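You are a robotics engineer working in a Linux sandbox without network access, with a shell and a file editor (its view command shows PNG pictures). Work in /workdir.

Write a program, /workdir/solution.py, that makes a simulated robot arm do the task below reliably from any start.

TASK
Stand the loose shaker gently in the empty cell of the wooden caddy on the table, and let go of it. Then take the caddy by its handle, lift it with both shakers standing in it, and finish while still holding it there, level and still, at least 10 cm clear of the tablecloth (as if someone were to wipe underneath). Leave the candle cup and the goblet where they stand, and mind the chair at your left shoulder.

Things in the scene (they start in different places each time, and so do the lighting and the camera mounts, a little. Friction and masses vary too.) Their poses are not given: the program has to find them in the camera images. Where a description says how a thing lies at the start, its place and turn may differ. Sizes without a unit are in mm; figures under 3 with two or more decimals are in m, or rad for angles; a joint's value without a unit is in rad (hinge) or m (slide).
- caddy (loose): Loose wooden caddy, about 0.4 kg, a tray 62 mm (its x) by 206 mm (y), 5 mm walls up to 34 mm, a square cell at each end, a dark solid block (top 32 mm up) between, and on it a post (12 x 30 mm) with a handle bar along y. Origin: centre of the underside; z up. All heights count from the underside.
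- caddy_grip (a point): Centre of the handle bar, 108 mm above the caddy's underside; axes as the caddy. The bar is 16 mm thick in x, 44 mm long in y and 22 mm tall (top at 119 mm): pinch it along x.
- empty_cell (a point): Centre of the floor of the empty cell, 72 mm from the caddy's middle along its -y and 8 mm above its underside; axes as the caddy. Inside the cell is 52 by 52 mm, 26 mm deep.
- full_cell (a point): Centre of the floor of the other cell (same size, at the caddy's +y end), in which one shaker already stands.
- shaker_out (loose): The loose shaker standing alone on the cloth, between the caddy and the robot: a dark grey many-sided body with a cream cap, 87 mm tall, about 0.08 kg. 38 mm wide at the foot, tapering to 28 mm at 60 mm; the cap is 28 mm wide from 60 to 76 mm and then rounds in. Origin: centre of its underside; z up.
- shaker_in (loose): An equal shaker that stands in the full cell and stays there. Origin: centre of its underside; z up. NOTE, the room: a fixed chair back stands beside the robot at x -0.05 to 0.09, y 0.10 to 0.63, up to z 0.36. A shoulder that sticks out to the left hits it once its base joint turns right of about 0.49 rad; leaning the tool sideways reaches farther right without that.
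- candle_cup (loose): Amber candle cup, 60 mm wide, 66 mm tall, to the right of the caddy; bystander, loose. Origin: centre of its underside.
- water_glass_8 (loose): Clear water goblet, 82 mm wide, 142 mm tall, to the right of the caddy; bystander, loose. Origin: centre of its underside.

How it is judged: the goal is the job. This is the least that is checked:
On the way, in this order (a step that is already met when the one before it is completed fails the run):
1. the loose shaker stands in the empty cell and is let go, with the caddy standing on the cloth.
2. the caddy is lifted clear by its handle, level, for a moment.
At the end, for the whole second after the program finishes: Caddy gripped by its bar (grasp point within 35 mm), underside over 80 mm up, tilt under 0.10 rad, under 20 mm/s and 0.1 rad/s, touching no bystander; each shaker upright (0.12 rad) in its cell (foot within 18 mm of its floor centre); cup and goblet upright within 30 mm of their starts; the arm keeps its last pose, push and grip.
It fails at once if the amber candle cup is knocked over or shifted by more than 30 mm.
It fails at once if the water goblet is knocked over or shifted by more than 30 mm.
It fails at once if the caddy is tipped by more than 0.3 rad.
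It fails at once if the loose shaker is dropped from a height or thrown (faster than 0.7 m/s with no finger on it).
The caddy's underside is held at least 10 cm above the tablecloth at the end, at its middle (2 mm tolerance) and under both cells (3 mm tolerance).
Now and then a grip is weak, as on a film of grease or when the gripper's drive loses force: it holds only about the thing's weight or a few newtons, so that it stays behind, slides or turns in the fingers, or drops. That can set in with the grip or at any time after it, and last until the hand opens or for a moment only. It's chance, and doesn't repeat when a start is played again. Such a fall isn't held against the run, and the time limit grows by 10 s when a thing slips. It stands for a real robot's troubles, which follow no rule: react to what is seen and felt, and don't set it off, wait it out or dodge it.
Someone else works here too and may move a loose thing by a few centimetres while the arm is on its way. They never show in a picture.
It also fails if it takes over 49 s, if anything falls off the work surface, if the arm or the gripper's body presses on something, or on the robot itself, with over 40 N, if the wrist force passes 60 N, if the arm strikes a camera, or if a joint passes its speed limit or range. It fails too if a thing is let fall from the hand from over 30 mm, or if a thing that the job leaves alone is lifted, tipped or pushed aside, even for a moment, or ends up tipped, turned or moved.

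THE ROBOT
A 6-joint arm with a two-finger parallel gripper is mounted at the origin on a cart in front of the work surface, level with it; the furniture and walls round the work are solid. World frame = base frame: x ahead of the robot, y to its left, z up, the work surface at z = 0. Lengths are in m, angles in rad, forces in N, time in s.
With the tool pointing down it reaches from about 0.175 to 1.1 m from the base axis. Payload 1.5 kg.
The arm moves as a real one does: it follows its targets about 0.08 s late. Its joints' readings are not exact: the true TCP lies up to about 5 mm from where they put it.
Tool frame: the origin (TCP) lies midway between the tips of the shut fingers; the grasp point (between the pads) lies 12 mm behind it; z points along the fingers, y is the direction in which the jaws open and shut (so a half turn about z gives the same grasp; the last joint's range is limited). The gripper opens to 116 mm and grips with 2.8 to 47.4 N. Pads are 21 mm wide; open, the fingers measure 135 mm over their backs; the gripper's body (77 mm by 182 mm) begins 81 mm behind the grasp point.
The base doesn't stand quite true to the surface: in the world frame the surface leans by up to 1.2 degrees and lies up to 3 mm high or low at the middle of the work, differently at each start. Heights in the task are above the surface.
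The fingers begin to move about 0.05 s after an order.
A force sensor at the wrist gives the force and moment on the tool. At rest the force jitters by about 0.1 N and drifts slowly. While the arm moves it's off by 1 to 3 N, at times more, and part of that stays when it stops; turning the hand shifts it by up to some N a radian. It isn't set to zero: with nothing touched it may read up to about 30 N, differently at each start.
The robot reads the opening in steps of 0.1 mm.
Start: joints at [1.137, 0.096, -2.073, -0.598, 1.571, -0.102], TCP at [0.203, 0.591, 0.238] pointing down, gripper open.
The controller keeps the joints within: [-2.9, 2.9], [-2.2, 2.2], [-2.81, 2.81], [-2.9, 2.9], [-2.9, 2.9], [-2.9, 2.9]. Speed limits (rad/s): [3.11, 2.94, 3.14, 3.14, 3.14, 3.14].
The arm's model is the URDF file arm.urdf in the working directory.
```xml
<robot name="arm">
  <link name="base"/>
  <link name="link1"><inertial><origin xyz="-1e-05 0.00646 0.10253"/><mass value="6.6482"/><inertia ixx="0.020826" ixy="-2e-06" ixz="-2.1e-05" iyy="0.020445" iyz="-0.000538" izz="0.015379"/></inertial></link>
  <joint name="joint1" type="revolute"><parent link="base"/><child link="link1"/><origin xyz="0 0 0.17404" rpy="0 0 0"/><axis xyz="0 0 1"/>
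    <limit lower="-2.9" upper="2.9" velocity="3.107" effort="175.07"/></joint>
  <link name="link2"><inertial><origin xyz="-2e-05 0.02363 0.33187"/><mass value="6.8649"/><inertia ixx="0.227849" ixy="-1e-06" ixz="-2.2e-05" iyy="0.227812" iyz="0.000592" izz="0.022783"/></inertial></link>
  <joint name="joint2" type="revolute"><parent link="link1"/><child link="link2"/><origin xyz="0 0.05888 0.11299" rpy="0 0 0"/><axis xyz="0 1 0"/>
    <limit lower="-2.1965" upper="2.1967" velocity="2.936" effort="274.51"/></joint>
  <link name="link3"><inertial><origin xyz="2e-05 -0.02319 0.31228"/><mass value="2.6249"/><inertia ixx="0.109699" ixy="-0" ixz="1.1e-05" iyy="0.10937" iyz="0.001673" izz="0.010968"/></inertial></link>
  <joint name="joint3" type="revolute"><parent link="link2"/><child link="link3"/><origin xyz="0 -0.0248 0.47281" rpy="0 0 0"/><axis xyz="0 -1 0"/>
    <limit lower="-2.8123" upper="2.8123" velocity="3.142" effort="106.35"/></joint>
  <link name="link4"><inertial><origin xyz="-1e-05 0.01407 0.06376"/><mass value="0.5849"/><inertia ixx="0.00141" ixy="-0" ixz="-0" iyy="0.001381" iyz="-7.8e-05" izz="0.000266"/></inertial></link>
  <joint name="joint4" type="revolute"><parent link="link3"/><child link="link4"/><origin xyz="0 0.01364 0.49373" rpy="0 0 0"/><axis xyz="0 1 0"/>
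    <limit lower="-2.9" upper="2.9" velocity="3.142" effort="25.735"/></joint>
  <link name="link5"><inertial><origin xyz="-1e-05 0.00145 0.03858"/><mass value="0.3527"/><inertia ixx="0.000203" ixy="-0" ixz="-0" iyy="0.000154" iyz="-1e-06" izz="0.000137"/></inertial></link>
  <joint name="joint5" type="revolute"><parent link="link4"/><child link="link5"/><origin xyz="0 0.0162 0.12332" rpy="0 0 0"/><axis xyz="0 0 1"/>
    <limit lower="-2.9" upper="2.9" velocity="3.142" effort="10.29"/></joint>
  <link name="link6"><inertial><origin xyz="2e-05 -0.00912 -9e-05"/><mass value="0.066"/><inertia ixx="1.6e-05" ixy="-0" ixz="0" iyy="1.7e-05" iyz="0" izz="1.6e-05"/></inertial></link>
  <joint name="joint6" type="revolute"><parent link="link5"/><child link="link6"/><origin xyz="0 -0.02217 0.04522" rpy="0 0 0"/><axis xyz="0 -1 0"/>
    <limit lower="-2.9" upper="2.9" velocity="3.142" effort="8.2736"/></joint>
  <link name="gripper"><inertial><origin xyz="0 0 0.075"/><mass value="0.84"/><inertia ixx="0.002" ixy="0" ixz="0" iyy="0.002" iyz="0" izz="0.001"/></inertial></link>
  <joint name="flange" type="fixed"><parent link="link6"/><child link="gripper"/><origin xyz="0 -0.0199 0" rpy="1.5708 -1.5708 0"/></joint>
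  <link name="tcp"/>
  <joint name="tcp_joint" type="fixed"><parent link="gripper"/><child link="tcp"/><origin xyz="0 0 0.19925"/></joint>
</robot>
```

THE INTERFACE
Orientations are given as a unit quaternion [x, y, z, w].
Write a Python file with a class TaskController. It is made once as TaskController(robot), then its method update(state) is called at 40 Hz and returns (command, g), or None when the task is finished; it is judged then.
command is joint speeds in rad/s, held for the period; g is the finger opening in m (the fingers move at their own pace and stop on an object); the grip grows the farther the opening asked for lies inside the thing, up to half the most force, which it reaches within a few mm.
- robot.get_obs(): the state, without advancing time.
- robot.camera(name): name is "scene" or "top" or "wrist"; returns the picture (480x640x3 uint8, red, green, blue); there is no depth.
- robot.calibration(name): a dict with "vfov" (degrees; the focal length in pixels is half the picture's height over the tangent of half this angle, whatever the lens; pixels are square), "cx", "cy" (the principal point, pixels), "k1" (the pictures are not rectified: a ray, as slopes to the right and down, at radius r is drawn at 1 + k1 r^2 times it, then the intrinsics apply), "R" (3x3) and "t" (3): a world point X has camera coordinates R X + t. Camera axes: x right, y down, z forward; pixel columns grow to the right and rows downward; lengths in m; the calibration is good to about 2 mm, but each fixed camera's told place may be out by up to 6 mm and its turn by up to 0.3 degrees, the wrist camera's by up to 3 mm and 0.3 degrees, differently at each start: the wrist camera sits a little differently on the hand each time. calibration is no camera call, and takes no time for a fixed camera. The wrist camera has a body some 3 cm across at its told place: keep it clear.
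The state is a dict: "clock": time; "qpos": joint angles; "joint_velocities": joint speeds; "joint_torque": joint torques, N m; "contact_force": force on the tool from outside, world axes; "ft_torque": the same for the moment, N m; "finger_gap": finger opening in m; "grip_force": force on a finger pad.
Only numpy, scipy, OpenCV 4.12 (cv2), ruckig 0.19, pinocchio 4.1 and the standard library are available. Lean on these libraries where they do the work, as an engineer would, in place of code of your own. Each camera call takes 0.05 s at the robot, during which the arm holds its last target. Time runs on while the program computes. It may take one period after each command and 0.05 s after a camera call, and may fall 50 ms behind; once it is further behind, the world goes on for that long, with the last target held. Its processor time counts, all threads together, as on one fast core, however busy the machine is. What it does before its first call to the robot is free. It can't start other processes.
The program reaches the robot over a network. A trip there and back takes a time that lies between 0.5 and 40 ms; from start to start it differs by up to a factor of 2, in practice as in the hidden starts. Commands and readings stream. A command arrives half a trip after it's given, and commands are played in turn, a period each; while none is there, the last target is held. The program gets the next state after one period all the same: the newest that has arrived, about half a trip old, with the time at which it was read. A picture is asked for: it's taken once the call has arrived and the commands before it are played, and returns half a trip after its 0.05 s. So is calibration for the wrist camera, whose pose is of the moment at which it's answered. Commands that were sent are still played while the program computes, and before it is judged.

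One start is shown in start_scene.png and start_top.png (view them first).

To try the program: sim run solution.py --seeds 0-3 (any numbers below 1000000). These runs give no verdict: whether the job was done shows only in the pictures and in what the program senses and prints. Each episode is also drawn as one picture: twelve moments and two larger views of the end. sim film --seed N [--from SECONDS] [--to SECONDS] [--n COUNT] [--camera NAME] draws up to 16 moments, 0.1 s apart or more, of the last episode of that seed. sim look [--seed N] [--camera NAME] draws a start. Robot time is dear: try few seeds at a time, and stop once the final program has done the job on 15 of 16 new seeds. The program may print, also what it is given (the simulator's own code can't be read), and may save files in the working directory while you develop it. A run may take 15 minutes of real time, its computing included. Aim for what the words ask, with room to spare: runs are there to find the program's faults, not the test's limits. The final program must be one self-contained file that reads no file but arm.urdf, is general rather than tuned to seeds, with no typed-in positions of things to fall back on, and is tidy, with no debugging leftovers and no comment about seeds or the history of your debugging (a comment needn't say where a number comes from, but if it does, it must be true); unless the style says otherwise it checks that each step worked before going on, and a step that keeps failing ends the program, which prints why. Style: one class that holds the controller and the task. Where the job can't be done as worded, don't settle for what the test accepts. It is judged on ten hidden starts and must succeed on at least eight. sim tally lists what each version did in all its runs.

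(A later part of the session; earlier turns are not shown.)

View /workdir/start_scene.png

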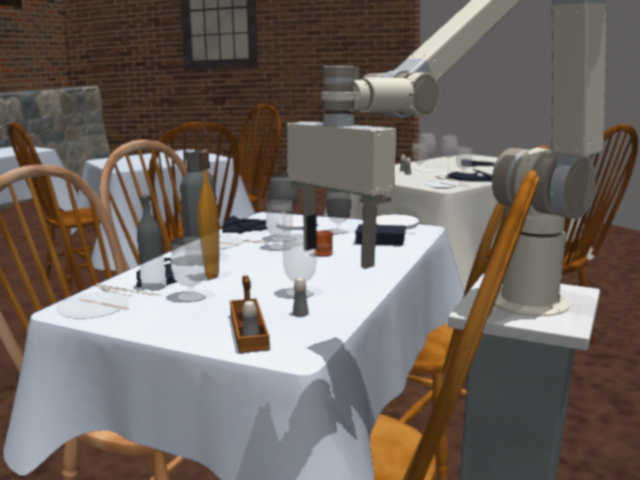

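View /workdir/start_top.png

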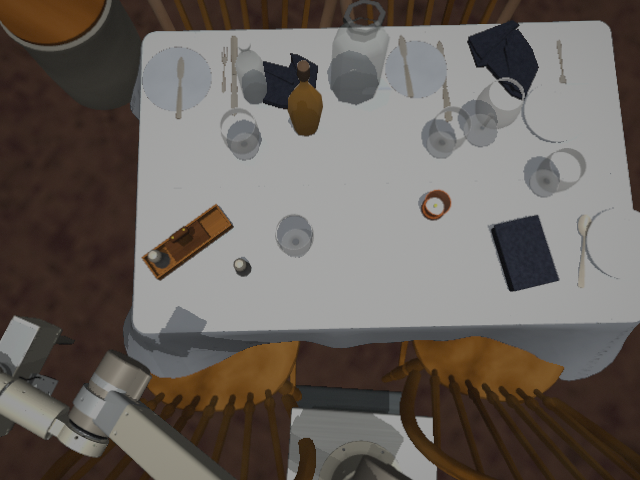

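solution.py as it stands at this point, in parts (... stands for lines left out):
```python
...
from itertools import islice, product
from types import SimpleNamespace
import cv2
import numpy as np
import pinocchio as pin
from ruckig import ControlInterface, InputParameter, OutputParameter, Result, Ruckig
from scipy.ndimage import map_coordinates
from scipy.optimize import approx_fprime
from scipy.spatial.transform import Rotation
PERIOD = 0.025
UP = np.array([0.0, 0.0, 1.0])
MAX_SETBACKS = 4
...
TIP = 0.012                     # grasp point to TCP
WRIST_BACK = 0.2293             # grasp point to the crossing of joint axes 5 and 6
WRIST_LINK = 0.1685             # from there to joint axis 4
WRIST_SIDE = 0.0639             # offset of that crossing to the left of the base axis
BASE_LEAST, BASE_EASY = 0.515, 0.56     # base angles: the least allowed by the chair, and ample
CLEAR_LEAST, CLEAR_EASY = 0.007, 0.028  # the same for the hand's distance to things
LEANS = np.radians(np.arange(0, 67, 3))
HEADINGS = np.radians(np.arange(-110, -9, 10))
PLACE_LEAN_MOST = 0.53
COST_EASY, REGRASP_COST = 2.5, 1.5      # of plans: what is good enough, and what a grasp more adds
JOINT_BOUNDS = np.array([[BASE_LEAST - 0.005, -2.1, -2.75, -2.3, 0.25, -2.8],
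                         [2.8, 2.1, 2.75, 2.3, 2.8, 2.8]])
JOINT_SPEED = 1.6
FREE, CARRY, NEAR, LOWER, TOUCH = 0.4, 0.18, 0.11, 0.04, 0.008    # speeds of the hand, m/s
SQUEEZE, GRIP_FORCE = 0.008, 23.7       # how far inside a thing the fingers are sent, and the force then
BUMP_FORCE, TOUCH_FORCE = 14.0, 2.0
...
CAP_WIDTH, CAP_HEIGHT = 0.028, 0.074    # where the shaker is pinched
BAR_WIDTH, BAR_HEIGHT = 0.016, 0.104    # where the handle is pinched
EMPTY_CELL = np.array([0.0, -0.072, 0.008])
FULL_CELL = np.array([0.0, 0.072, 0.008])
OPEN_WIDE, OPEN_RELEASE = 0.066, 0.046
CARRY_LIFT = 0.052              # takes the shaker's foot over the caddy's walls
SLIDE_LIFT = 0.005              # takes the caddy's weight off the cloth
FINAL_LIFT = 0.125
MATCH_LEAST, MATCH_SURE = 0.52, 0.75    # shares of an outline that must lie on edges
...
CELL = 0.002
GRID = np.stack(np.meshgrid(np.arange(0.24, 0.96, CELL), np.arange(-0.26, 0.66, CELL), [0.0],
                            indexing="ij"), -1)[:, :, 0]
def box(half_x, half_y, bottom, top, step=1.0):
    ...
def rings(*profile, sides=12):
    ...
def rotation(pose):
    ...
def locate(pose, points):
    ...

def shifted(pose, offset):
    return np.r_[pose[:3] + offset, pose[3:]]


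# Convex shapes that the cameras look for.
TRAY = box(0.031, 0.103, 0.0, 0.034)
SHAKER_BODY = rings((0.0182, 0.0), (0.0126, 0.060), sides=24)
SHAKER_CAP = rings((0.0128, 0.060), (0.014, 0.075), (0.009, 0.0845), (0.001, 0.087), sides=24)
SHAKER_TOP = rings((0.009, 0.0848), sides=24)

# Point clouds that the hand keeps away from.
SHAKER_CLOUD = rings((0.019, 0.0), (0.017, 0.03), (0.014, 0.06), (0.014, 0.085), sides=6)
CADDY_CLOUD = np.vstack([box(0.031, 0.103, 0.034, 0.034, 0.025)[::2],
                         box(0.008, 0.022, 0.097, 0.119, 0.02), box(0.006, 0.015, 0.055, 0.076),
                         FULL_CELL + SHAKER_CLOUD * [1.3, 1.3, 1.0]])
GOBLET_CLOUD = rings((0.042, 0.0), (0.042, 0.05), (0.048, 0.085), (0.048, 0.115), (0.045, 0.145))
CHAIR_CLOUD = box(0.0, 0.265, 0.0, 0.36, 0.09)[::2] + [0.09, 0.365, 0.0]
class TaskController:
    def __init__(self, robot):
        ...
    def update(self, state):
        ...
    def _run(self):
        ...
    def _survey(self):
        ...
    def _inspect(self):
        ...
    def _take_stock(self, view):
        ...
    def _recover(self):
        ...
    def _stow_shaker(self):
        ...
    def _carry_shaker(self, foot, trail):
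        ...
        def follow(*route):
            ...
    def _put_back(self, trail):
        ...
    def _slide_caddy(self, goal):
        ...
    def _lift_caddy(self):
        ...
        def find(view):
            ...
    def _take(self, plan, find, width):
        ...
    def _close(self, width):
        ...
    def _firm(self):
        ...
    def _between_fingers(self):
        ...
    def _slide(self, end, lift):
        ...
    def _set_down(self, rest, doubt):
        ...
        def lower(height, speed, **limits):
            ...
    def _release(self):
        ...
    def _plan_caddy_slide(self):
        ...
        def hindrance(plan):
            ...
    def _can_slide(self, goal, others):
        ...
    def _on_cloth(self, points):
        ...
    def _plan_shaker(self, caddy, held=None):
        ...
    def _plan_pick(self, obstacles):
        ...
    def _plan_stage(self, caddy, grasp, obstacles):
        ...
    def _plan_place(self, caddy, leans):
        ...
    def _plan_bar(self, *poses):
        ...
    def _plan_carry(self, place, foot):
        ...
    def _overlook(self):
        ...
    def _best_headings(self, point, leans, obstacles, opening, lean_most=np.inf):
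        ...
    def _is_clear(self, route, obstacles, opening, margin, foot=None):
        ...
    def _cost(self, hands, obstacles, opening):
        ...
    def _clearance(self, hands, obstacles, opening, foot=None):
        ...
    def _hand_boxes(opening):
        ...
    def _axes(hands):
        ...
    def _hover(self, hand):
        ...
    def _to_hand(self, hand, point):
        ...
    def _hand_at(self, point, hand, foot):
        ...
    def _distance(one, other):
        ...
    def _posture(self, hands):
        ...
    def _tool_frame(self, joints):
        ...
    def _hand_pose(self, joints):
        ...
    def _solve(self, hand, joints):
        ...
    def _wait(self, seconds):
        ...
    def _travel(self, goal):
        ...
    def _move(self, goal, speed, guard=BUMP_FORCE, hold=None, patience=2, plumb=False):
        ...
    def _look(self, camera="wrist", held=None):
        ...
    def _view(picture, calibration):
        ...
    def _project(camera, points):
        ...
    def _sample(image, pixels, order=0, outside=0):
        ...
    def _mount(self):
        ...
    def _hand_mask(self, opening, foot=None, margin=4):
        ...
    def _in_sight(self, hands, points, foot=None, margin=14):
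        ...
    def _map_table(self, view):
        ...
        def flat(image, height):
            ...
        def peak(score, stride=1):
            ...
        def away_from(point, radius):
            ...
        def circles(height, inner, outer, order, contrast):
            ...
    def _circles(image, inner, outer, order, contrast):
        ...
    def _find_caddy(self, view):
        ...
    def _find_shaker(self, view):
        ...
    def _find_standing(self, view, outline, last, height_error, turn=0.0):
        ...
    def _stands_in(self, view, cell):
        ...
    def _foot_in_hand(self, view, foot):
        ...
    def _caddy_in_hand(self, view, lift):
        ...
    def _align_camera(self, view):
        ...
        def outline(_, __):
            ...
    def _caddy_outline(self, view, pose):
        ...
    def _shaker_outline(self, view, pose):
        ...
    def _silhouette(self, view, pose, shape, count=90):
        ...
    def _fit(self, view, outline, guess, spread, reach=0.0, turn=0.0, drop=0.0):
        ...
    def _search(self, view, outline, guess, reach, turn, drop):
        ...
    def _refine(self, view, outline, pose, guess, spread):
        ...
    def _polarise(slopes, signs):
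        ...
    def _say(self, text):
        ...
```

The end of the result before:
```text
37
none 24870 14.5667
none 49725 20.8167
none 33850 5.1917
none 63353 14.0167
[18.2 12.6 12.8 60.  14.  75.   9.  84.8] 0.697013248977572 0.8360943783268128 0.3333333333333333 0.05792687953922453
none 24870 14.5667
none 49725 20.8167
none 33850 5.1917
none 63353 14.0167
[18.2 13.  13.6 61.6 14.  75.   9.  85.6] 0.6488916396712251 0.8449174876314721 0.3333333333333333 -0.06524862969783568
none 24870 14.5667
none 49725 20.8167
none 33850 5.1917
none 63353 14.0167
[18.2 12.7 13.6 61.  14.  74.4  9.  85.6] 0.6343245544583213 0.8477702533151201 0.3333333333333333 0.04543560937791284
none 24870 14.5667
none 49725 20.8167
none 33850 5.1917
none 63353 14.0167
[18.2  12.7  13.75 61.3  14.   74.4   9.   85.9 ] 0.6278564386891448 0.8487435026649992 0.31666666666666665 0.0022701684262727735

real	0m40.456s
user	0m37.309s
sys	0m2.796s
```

```bash
cd /workdir; sed -i 's/rings((0.0182, 0.0), (0.0126, 0.060)/rings((0.0182, 0.0), (0.0128, 0.060)/; s/rings((0.0128, 0.060), (0.014, 0.075), (0.009, 0.0845), (0.001, 0.087)/rings((0.0136, 0.061), (0.014, 0.0745), (0.009, 0.0856), (0.001, 0.087)/; s/rings((0.009, 0.0848)/rings((0.009, 0.0856)/' solution.py; for s in 31 43 35 44; do sim run dbg.py --seeds $s > out_$s.txt & done; wait; cat out_31.txt out_43.txt out_35.txt out_44.txt
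```

```text
seed 31: ran (32.72 s, 1.11 s of it while the program computed)
  peaks (forces smoothed over 0.04 s; joint_speed as a share of its limit): {'wrist_N': 8.56, 'joint_speed': 0.4}; upsets: ['shaker_out was moved 18 mm at 3.0 s']
  printed:
      2.3 s  moving the caddy over, to get its cell into easy reach
      9.2 s  set down 7.0 N 0.5
      9.9 s  caddy: not in sight after moving it
     15.0 s  moving the shaker into easy reach, to take it again with less lean
     17.4 s  set down 8.9 N -0.1
     24.5 s  shaker let go in the empty cell
     31.4 s  caddy held 127 mm up, tilted by 0.006 rad
     31.4 s  done: holding the caddy with both shakers
    tag 49725
seed 31 drawn, picture: /workdir/pics/film_19_31.png
1 run
seed 43: ran (34.38 s, 1.14 s of it while the program computed)
  peaks (forces smoothed over 0.04 s; joint_speed as a share of its limit): {'wrist_N': 11.59, 'joint_speed': 0.51}
  printed:
      2.5 s  moving the caddy over, to get its cell into easy reach
      8.5 s  set down 14.8 N -0.4
     14.4 s  moving the shaker into easy reach, to take it again with less lean
     17.3 s  set down 4.8 N -1.0
     25.9 s  set down 4.6 N 3.0
     26.1 s  shaker let go in the empty cell
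     33.0 s  caddy held 128 mm up, tilted by 0.012 rad
     33.0 s  done: holding the caddy with both shakers
    tag 24870
seed 43 drawn, picture: /workdir/pics/film_16_43.png
1 run
seed 35: ran (34.92 s, 1.23 s of it while the program computed)
  peaks (forces smoothed over 0.04 s; joint_speed as a share of its limit): {'wrist_N': 7.32, 'joint_speed': 0.51}; upsets: ['shaker_out was moved 22 mm at 1.7 s']
  printed:
      2.6 s  moving the caddy over, to get its cell into easy reach
      9.7 s  set down 7.2 N 0.3
     15.2 s  moving the shaker into easy reach, to take it again with less lean
     18.1 s  set down 6.7 N 1.1
     26.6 s  set down 6.2 N 1.4
     26.8 s  shaker let go in the empty cell
     33.6 s  caddy held 127 mm up, tilted by 0.012 rad
     33.6 s  done: holding the caddy with both shakers
    tag 19600
seed 35 drawn, picture: /workdir/pics/film_17_35.png
1 run
seed 44: ran (33.04 s, 1.11 s of it while the program computed)
  peaks (forces smoothed over 0.04 s; joint_speed as a share of its limit): {'wrist_N': 6.47, 'joint_speed': 0.51}
  printed:
      2.5 s  moving the caddy over, to get its cell into easy reach
      8.3 s  set down 5.8 N -1.0
     13.8 s  moving the shaker into easy reach, to take it again with less lean
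     16.6 s  set down 5.5 N -0.4
     24.6 s  set down 6.1 N 0.6
     24.8 s  shaker let go in the empty cell
     31.7 s  caddy held 127 mm up, tilted by 0.002 rad
     31.7 s  done: holding the caddy with both shakers
    tag 48467
seed 44 drawn, picture: /workdir/pics/film_18_44.png
1 run
```

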